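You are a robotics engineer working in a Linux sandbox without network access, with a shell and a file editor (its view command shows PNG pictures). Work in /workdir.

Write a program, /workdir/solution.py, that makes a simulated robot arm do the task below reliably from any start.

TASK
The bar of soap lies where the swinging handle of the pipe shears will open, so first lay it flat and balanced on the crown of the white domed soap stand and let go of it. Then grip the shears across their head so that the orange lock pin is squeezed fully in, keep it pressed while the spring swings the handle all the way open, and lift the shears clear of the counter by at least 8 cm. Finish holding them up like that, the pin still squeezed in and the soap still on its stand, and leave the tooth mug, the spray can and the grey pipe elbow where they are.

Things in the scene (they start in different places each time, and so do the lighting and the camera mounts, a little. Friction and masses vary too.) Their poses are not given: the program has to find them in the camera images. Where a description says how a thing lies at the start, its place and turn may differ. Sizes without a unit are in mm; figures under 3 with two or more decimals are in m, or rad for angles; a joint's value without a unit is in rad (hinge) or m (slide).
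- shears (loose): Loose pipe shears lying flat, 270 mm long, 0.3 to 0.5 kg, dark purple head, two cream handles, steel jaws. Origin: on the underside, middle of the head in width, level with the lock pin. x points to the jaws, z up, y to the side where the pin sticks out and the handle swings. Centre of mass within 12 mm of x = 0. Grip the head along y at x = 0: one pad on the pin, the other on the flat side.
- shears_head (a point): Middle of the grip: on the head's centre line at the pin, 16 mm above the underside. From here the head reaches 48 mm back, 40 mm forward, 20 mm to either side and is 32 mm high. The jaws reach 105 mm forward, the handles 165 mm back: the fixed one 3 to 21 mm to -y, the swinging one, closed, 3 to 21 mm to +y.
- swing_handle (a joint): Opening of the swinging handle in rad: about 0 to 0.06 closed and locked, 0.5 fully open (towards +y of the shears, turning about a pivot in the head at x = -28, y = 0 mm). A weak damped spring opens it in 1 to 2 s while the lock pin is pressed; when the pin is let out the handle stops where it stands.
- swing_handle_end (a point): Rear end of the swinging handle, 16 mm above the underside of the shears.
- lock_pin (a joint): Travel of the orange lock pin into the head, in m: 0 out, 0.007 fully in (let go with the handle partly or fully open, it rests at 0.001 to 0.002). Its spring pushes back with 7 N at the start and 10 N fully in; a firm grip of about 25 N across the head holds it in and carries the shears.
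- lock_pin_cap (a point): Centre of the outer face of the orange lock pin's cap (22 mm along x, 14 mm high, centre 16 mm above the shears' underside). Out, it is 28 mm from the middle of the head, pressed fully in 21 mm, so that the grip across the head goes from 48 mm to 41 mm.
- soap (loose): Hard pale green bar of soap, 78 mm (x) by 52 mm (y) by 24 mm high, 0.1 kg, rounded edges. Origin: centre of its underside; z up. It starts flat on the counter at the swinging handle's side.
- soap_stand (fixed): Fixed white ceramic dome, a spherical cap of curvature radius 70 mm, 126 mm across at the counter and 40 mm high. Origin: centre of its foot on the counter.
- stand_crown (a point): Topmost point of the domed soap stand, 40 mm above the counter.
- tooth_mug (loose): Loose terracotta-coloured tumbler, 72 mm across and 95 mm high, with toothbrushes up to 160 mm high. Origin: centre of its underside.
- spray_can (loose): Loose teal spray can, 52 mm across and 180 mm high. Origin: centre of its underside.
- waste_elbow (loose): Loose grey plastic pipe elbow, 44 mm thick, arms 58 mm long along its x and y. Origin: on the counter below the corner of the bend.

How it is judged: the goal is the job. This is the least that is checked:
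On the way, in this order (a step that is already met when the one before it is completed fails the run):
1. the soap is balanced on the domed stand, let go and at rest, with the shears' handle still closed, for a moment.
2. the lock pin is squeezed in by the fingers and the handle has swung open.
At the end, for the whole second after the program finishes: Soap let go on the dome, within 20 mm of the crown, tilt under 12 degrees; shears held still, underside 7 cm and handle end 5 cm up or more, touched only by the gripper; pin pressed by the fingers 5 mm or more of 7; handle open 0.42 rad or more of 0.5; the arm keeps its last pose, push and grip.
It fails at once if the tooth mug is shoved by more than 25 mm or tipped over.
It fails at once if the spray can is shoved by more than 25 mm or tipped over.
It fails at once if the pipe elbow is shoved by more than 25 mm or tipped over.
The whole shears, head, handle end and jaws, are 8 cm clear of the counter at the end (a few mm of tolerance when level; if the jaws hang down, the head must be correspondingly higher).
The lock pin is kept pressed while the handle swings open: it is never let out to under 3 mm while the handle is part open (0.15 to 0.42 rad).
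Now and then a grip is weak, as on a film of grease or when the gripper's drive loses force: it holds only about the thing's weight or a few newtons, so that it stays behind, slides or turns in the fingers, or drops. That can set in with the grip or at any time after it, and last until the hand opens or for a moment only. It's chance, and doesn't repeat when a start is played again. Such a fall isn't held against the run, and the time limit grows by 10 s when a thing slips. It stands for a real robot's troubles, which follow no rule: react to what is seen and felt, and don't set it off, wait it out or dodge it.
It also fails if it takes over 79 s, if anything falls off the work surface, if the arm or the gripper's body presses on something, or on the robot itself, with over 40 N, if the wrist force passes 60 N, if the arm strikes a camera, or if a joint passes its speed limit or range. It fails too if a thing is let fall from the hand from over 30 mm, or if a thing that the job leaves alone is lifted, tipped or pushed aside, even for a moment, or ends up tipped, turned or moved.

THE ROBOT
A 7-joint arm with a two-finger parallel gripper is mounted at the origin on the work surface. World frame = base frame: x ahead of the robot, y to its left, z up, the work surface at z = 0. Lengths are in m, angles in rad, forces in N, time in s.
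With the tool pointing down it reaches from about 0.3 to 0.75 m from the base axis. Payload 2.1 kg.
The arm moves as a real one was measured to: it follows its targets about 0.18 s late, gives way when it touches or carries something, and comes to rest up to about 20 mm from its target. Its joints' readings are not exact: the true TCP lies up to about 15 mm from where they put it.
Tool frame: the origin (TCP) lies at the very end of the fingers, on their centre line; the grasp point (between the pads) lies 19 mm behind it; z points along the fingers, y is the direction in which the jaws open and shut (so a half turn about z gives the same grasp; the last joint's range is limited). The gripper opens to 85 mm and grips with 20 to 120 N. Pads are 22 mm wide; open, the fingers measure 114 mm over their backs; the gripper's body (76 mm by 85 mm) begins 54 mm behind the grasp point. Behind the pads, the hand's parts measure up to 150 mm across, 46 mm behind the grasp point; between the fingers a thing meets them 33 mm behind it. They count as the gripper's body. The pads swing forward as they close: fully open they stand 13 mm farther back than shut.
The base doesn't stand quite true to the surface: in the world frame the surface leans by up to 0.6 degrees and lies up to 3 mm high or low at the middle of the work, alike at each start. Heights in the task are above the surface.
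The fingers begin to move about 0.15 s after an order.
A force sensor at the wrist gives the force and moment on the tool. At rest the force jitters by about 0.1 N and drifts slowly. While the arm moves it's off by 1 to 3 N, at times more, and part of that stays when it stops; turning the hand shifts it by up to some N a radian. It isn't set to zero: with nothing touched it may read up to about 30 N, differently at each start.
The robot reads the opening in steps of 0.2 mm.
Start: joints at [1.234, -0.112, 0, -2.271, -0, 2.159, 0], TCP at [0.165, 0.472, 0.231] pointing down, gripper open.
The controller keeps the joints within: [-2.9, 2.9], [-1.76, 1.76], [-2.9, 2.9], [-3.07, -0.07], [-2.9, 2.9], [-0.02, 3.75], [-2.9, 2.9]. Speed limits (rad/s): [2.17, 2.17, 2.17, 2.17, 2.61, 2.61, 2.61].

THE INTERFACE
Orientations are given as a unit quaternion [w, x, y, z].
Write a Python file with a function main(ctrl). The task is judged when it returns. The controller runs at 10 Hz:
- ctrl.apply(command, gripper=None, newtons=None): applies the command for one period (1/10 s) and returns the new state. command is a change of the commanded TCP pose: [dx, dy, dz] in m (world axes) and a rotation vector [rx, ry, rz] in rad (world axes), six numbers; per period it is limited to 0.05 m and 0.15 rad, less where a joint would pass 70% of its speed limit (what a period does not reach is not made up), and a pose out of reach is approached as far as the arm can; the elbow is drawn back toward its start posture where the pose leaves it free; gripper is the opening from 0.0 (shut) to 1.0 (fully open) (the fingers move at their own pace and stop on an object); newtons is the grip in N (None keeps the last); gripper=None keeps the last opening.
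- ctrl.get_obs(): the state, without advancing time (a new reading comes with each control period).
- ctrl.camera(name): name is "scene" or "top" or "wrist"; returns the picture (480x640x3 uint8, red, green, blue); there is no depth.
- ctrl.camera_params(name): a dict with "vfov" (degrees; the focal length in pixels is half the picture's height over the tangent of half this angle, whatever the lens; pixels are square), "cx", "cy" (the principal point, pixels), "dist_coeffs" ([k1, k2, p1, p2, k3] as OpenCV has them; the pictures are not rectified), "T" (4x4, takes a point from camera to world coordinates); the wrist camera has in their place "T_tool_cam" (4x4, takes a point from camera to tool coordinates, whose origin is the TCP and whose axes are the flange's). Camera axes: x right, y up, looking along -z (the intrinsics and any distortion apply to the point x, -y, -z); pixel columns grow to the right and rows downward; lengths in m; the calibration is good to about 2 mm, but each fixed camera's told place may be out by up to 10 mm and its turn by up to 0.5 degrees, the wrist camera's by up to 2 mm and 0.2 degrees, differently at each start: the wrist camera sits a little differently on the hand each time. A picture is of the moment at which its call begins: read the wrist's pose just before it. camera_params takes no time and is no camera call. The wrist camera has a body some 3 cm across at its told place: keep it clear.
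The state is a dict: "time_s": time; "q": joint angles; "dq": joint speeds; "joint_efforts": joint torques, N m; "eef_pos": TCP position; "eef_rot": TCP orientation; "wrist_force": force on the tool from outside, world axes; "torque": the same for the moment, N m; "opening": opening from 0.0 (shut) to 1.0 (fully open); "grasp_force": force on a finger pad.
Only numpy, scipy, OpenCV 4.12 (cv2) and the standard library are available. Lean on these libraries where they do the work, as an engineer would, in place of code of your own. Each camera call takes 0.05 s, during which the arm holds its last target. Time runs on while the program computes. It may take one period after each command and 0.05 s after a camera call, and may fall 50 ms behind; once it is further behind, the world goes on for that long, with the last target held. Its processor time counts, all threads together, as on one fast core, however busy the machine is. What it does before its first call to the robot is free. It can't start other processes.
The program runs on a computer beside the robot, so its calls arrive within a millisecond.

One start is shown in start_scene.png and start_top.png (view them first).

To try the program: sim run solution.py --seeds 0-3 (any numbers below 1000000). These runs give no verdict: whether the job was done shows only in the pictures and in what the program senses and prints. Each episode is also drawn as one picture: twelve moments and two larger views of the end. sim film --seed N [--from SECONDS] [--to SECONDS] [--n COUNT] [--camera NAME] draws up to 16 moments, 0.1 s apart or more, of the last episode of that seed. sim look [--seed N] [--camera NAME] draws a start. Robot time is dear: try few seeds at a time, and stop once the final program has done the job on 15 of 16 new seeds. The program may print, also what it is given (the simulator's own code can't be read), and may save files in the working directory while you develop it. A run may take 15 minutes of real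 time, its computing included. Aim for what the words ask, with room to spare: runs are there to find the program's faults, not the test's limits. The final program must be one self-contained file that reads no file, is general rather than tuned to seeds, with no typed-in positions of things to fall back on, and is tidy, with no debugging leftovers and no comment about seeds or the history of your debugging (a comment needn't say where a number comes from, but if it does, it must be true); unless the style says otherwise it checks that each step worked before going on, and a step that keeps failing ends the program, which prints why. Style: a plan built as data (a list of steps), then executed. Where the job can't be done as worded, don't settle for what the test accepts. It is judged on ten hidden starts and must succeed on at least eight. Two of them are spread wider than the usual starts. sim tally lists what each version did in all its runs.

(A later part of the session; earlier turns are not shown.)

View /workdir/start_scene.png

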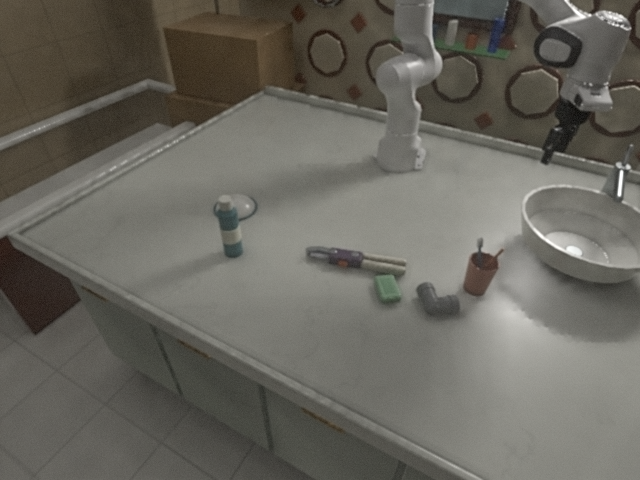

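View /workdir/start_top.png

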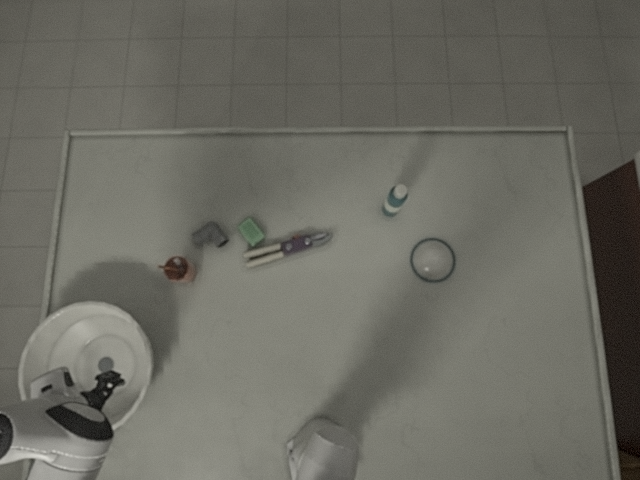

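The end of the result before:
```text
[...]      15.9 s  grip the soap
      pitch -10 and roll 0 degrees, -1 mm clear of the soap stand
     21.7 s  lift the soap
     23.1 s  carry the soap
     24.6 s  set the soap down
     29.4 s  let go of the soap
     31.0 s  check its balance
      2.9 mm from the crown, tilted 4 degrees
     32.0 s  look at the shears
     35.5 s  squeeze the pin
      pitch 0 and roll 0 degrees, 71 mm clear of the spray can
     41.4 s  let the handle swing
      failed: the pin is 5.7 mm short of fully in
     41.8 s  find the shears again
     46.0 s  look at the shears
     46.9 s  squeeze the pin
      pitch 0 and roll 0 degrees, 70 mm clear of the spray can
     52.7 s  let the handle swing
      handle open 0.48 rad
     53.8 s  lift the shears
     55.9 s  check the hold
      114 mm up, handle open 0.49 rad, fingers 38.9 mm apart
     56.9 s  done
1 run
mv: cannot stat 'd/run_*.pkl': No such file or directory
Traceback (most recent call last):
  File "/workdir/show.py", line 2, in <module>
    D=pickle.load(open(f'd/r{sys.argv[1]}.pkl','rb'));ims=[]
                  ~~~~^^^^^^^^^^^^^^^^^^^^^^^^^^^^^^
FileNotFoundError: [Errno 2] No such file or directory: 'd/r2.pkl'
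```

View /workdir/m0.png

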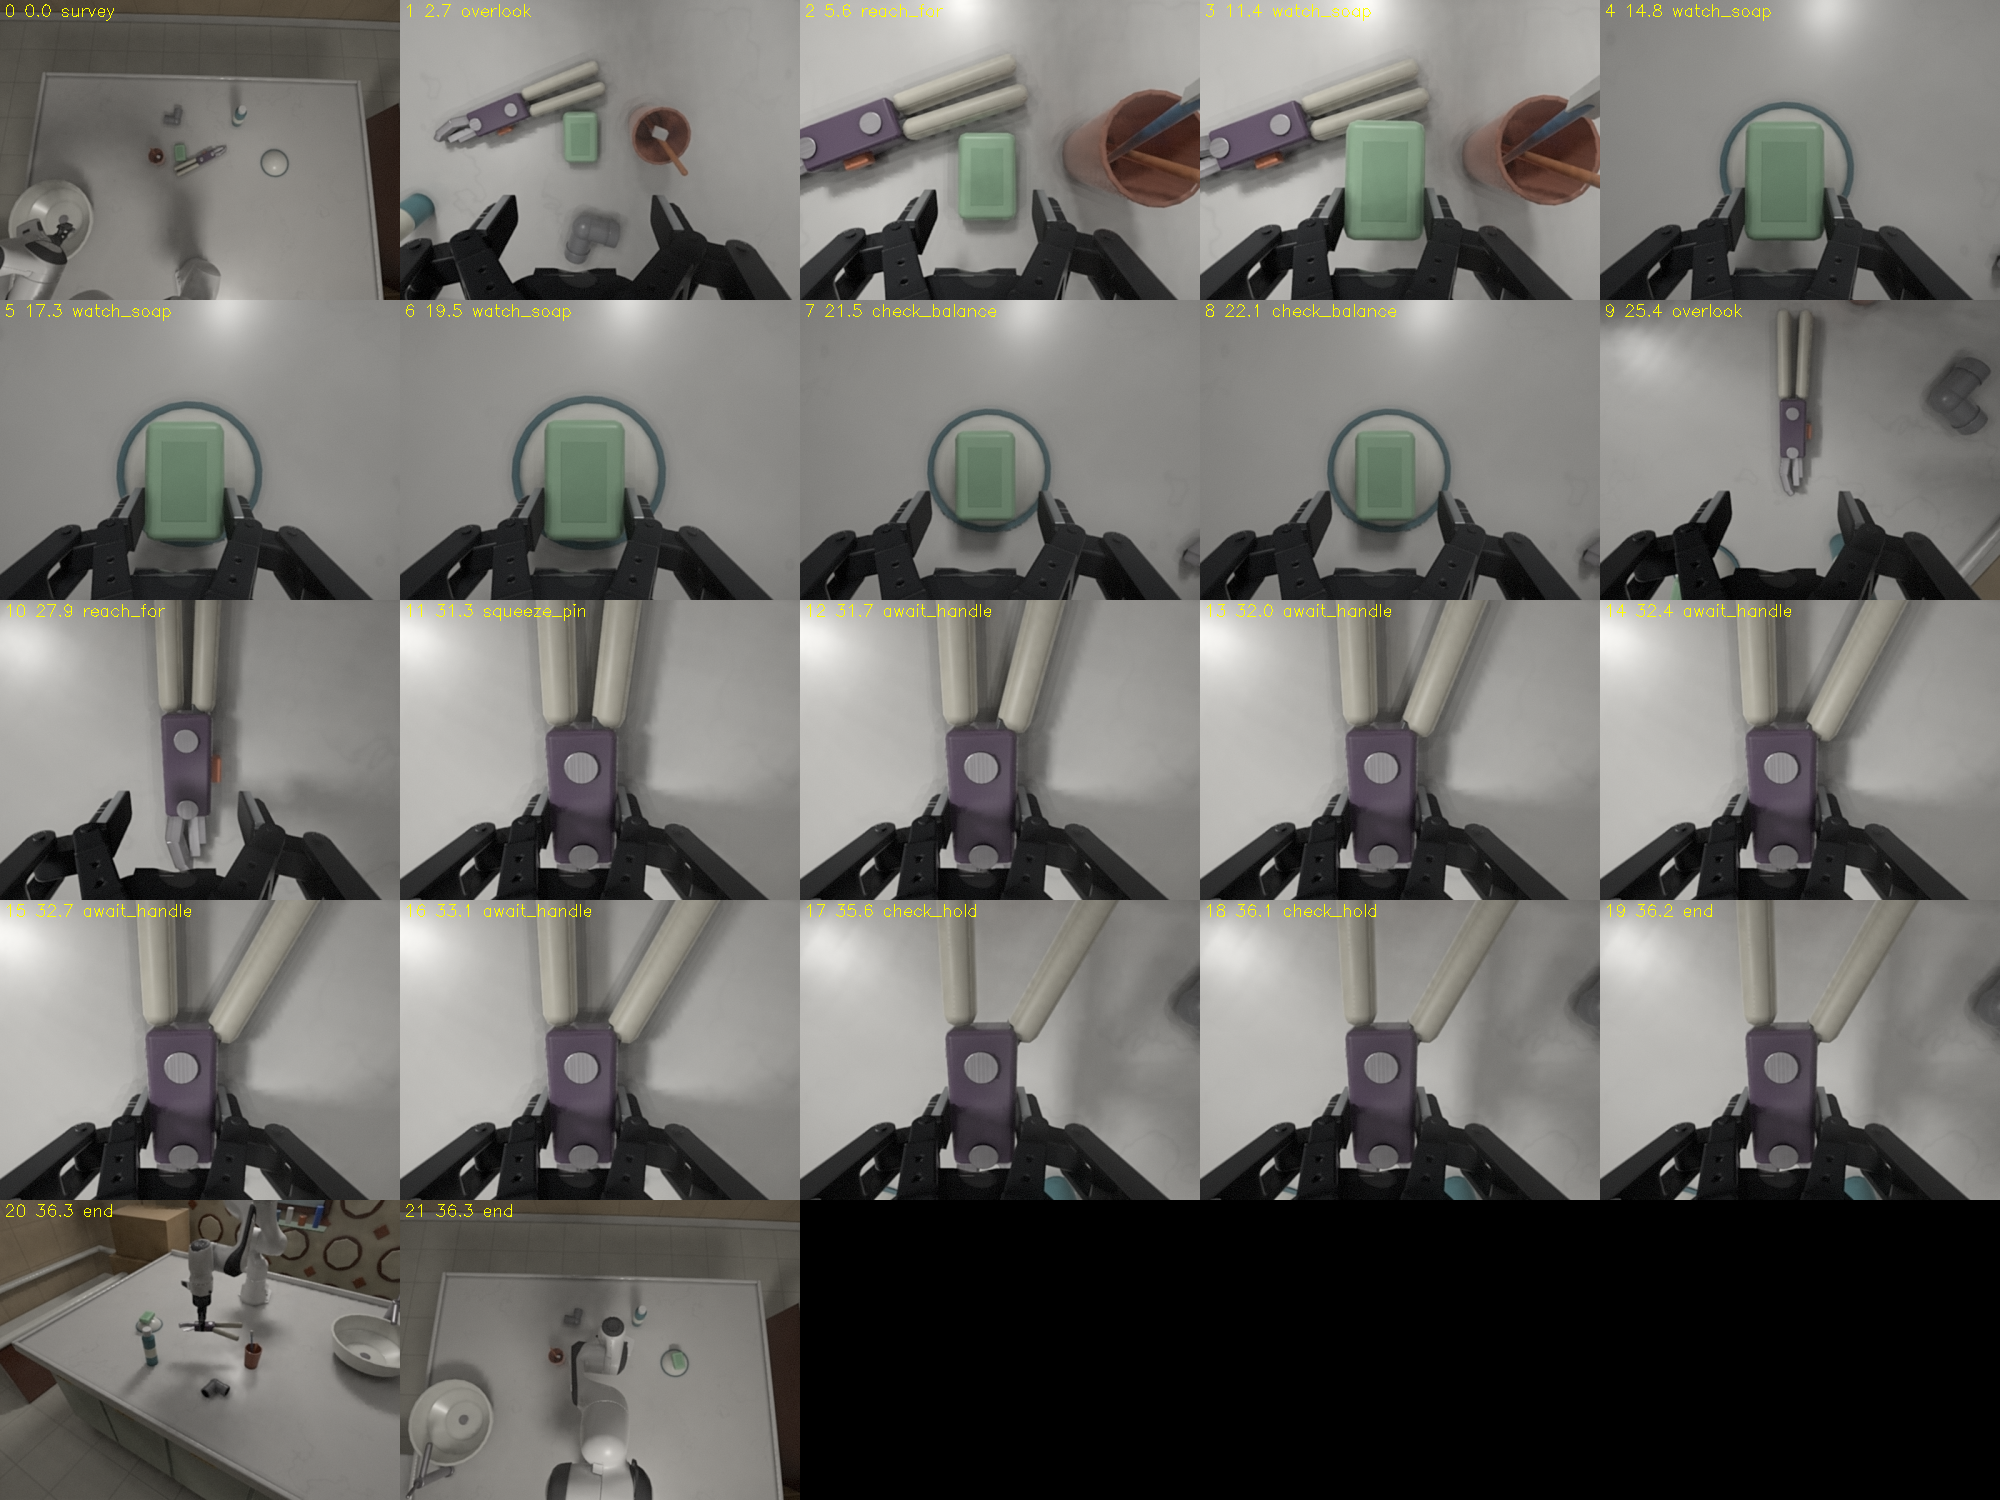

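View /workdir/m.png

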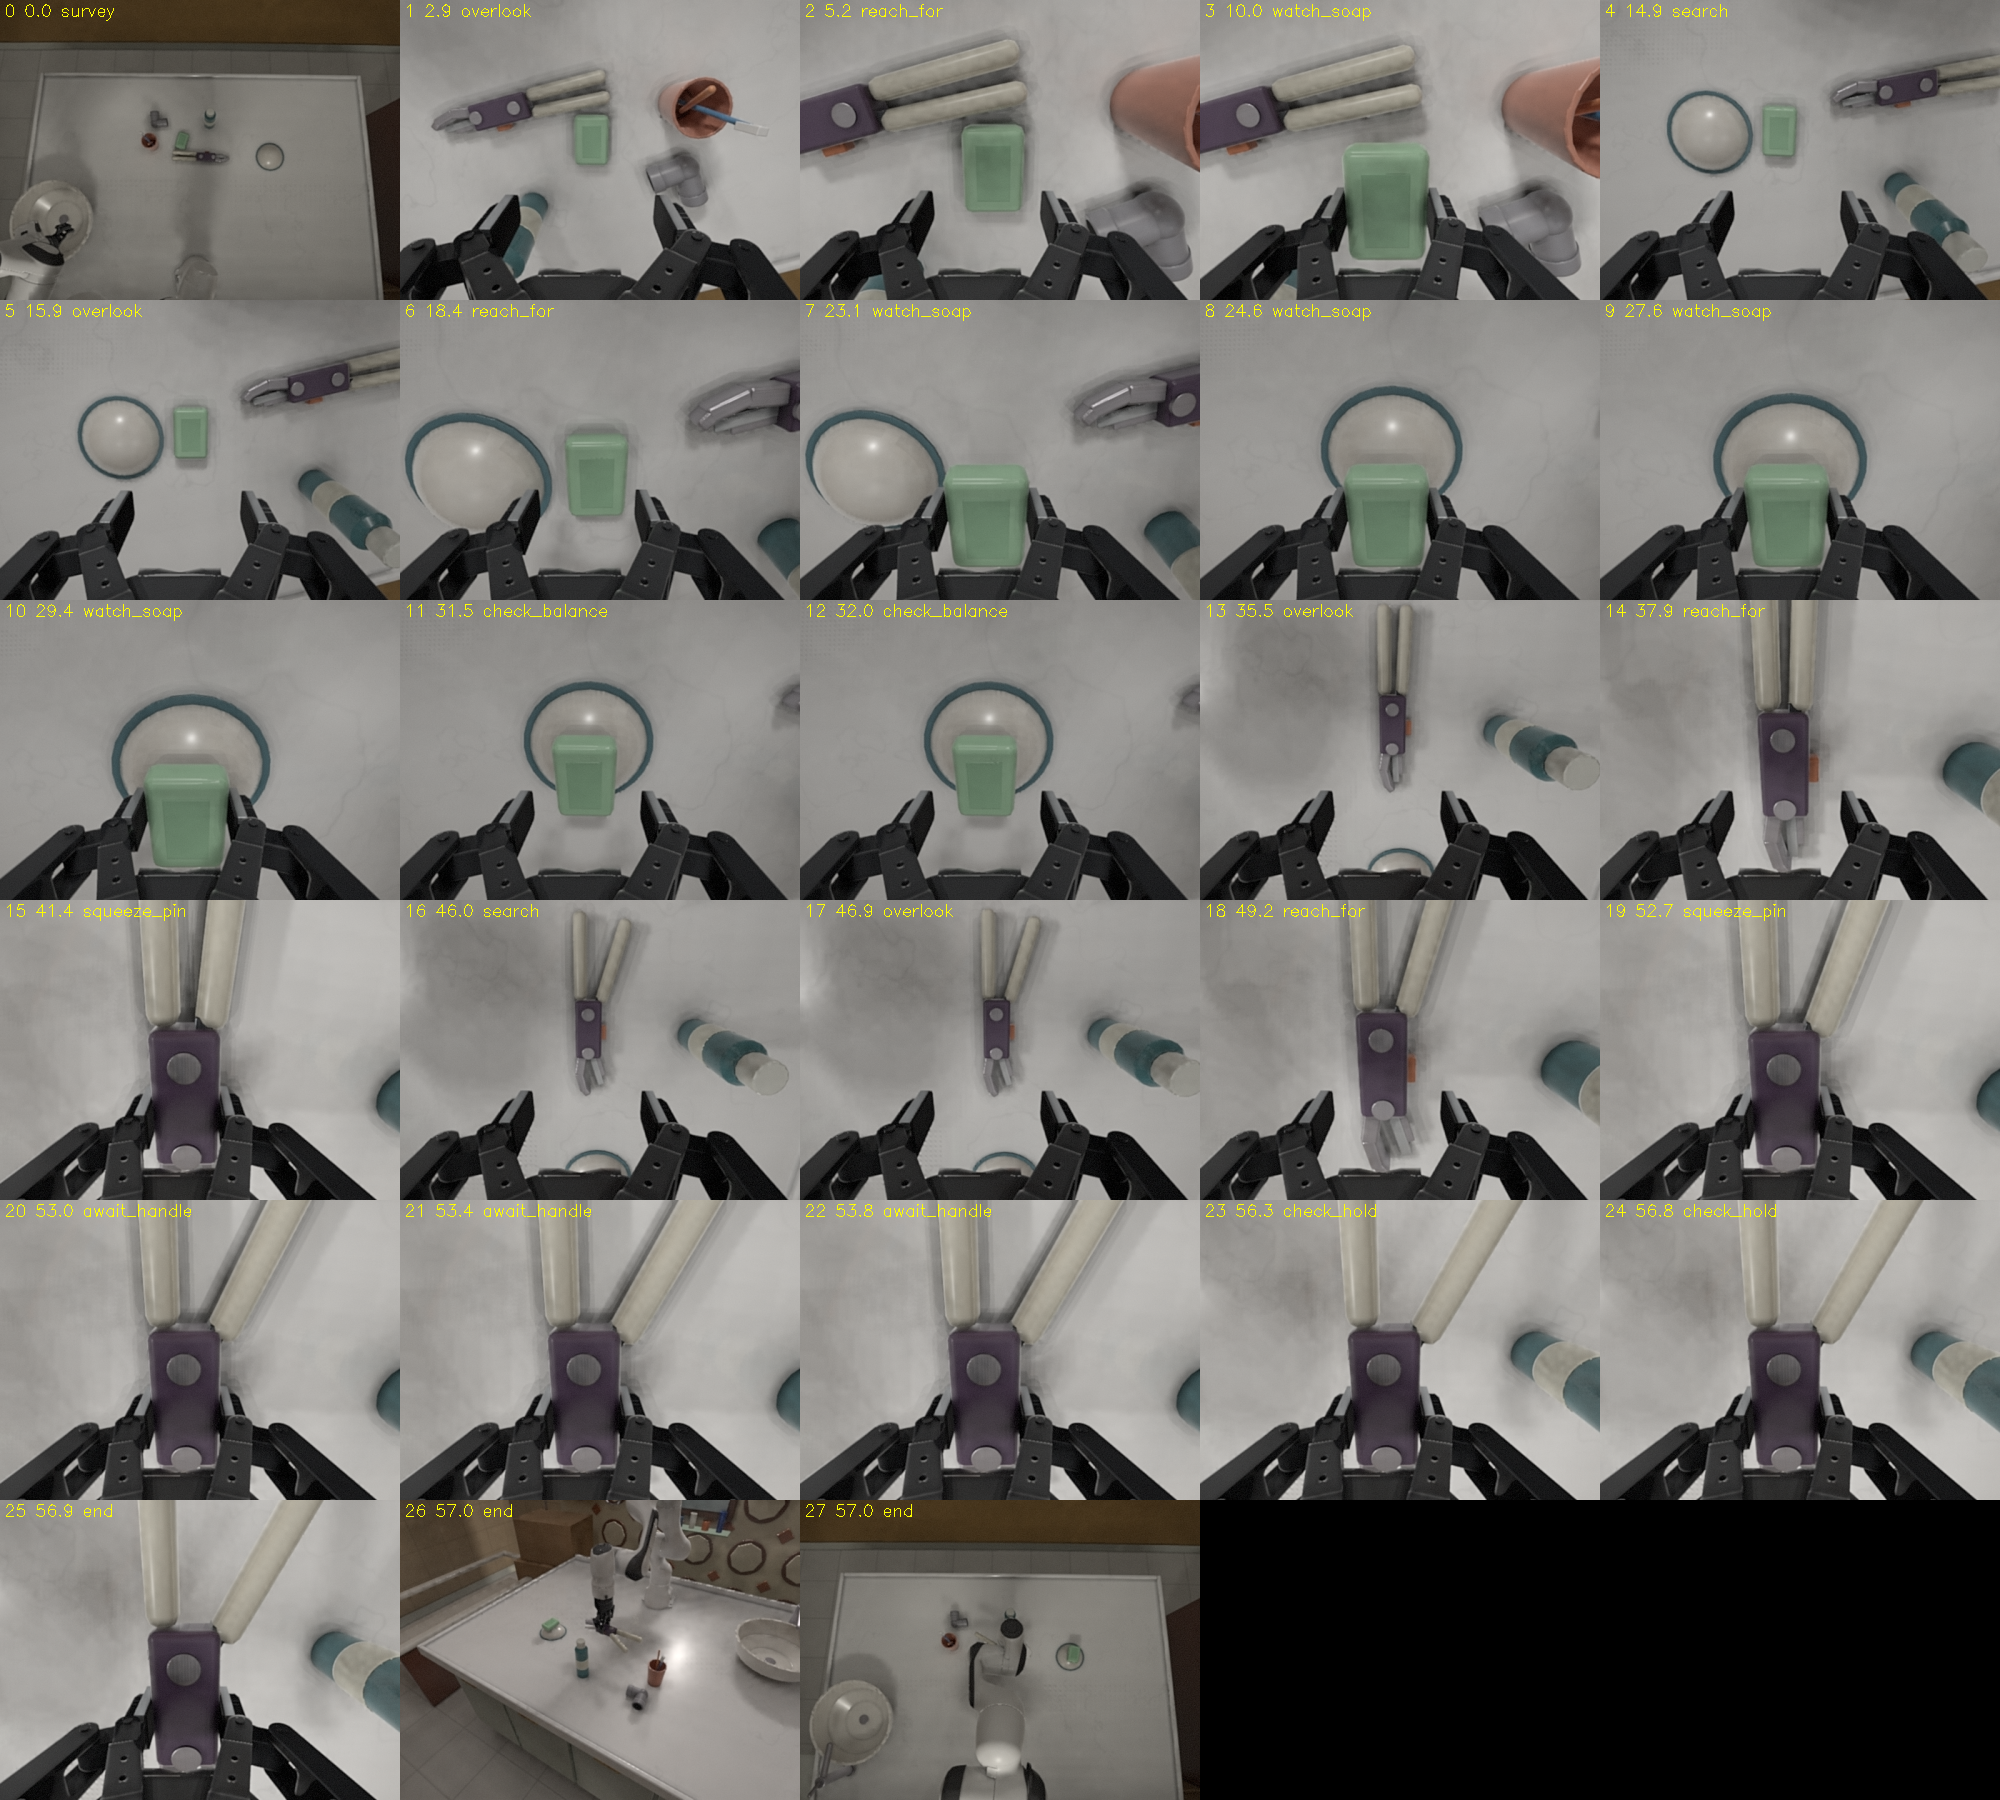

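```bash
cd /workdir; sim film --seed 2 --from 42 --to 60 --n 12 --camera scene; sim film --seed 2 --from 56.3 --to 59.4 --n 8 --camera wrist;  sim film --seed 2 --from 73 --to 87.8 --n 16 --camera wrist; sim film --seed 2 --from 85 --to 87.8 --n 8 --camera wrist; python3 -c "
import cv2,glob,numpy as np
f=sorted(glob.glob('pics/part*_2.png'),key=lambda s:int(s.split('_')[1]));print(f);cv2.imwrite('m.png',np.vstack([cv2.imread(x) for x in (f[0],f[1],f[3])]));cv2.imwrite('m0.png',cv2.imread(f[2]))"
```

View /workdir/m.png

View /workdir/m0.png

```text
picture: /workdir/pics/part_5_2.png
picture: /workdir/pics/part_6_2.png
picture: /workdir/pics/part_7_2.png
picture: /workdir/pics/part_8_2.png
['pics/part_5_2.png', 'pics/part_6_2.png', 'pics/part_7_2.png', 'pics/part_8_2.png']
```

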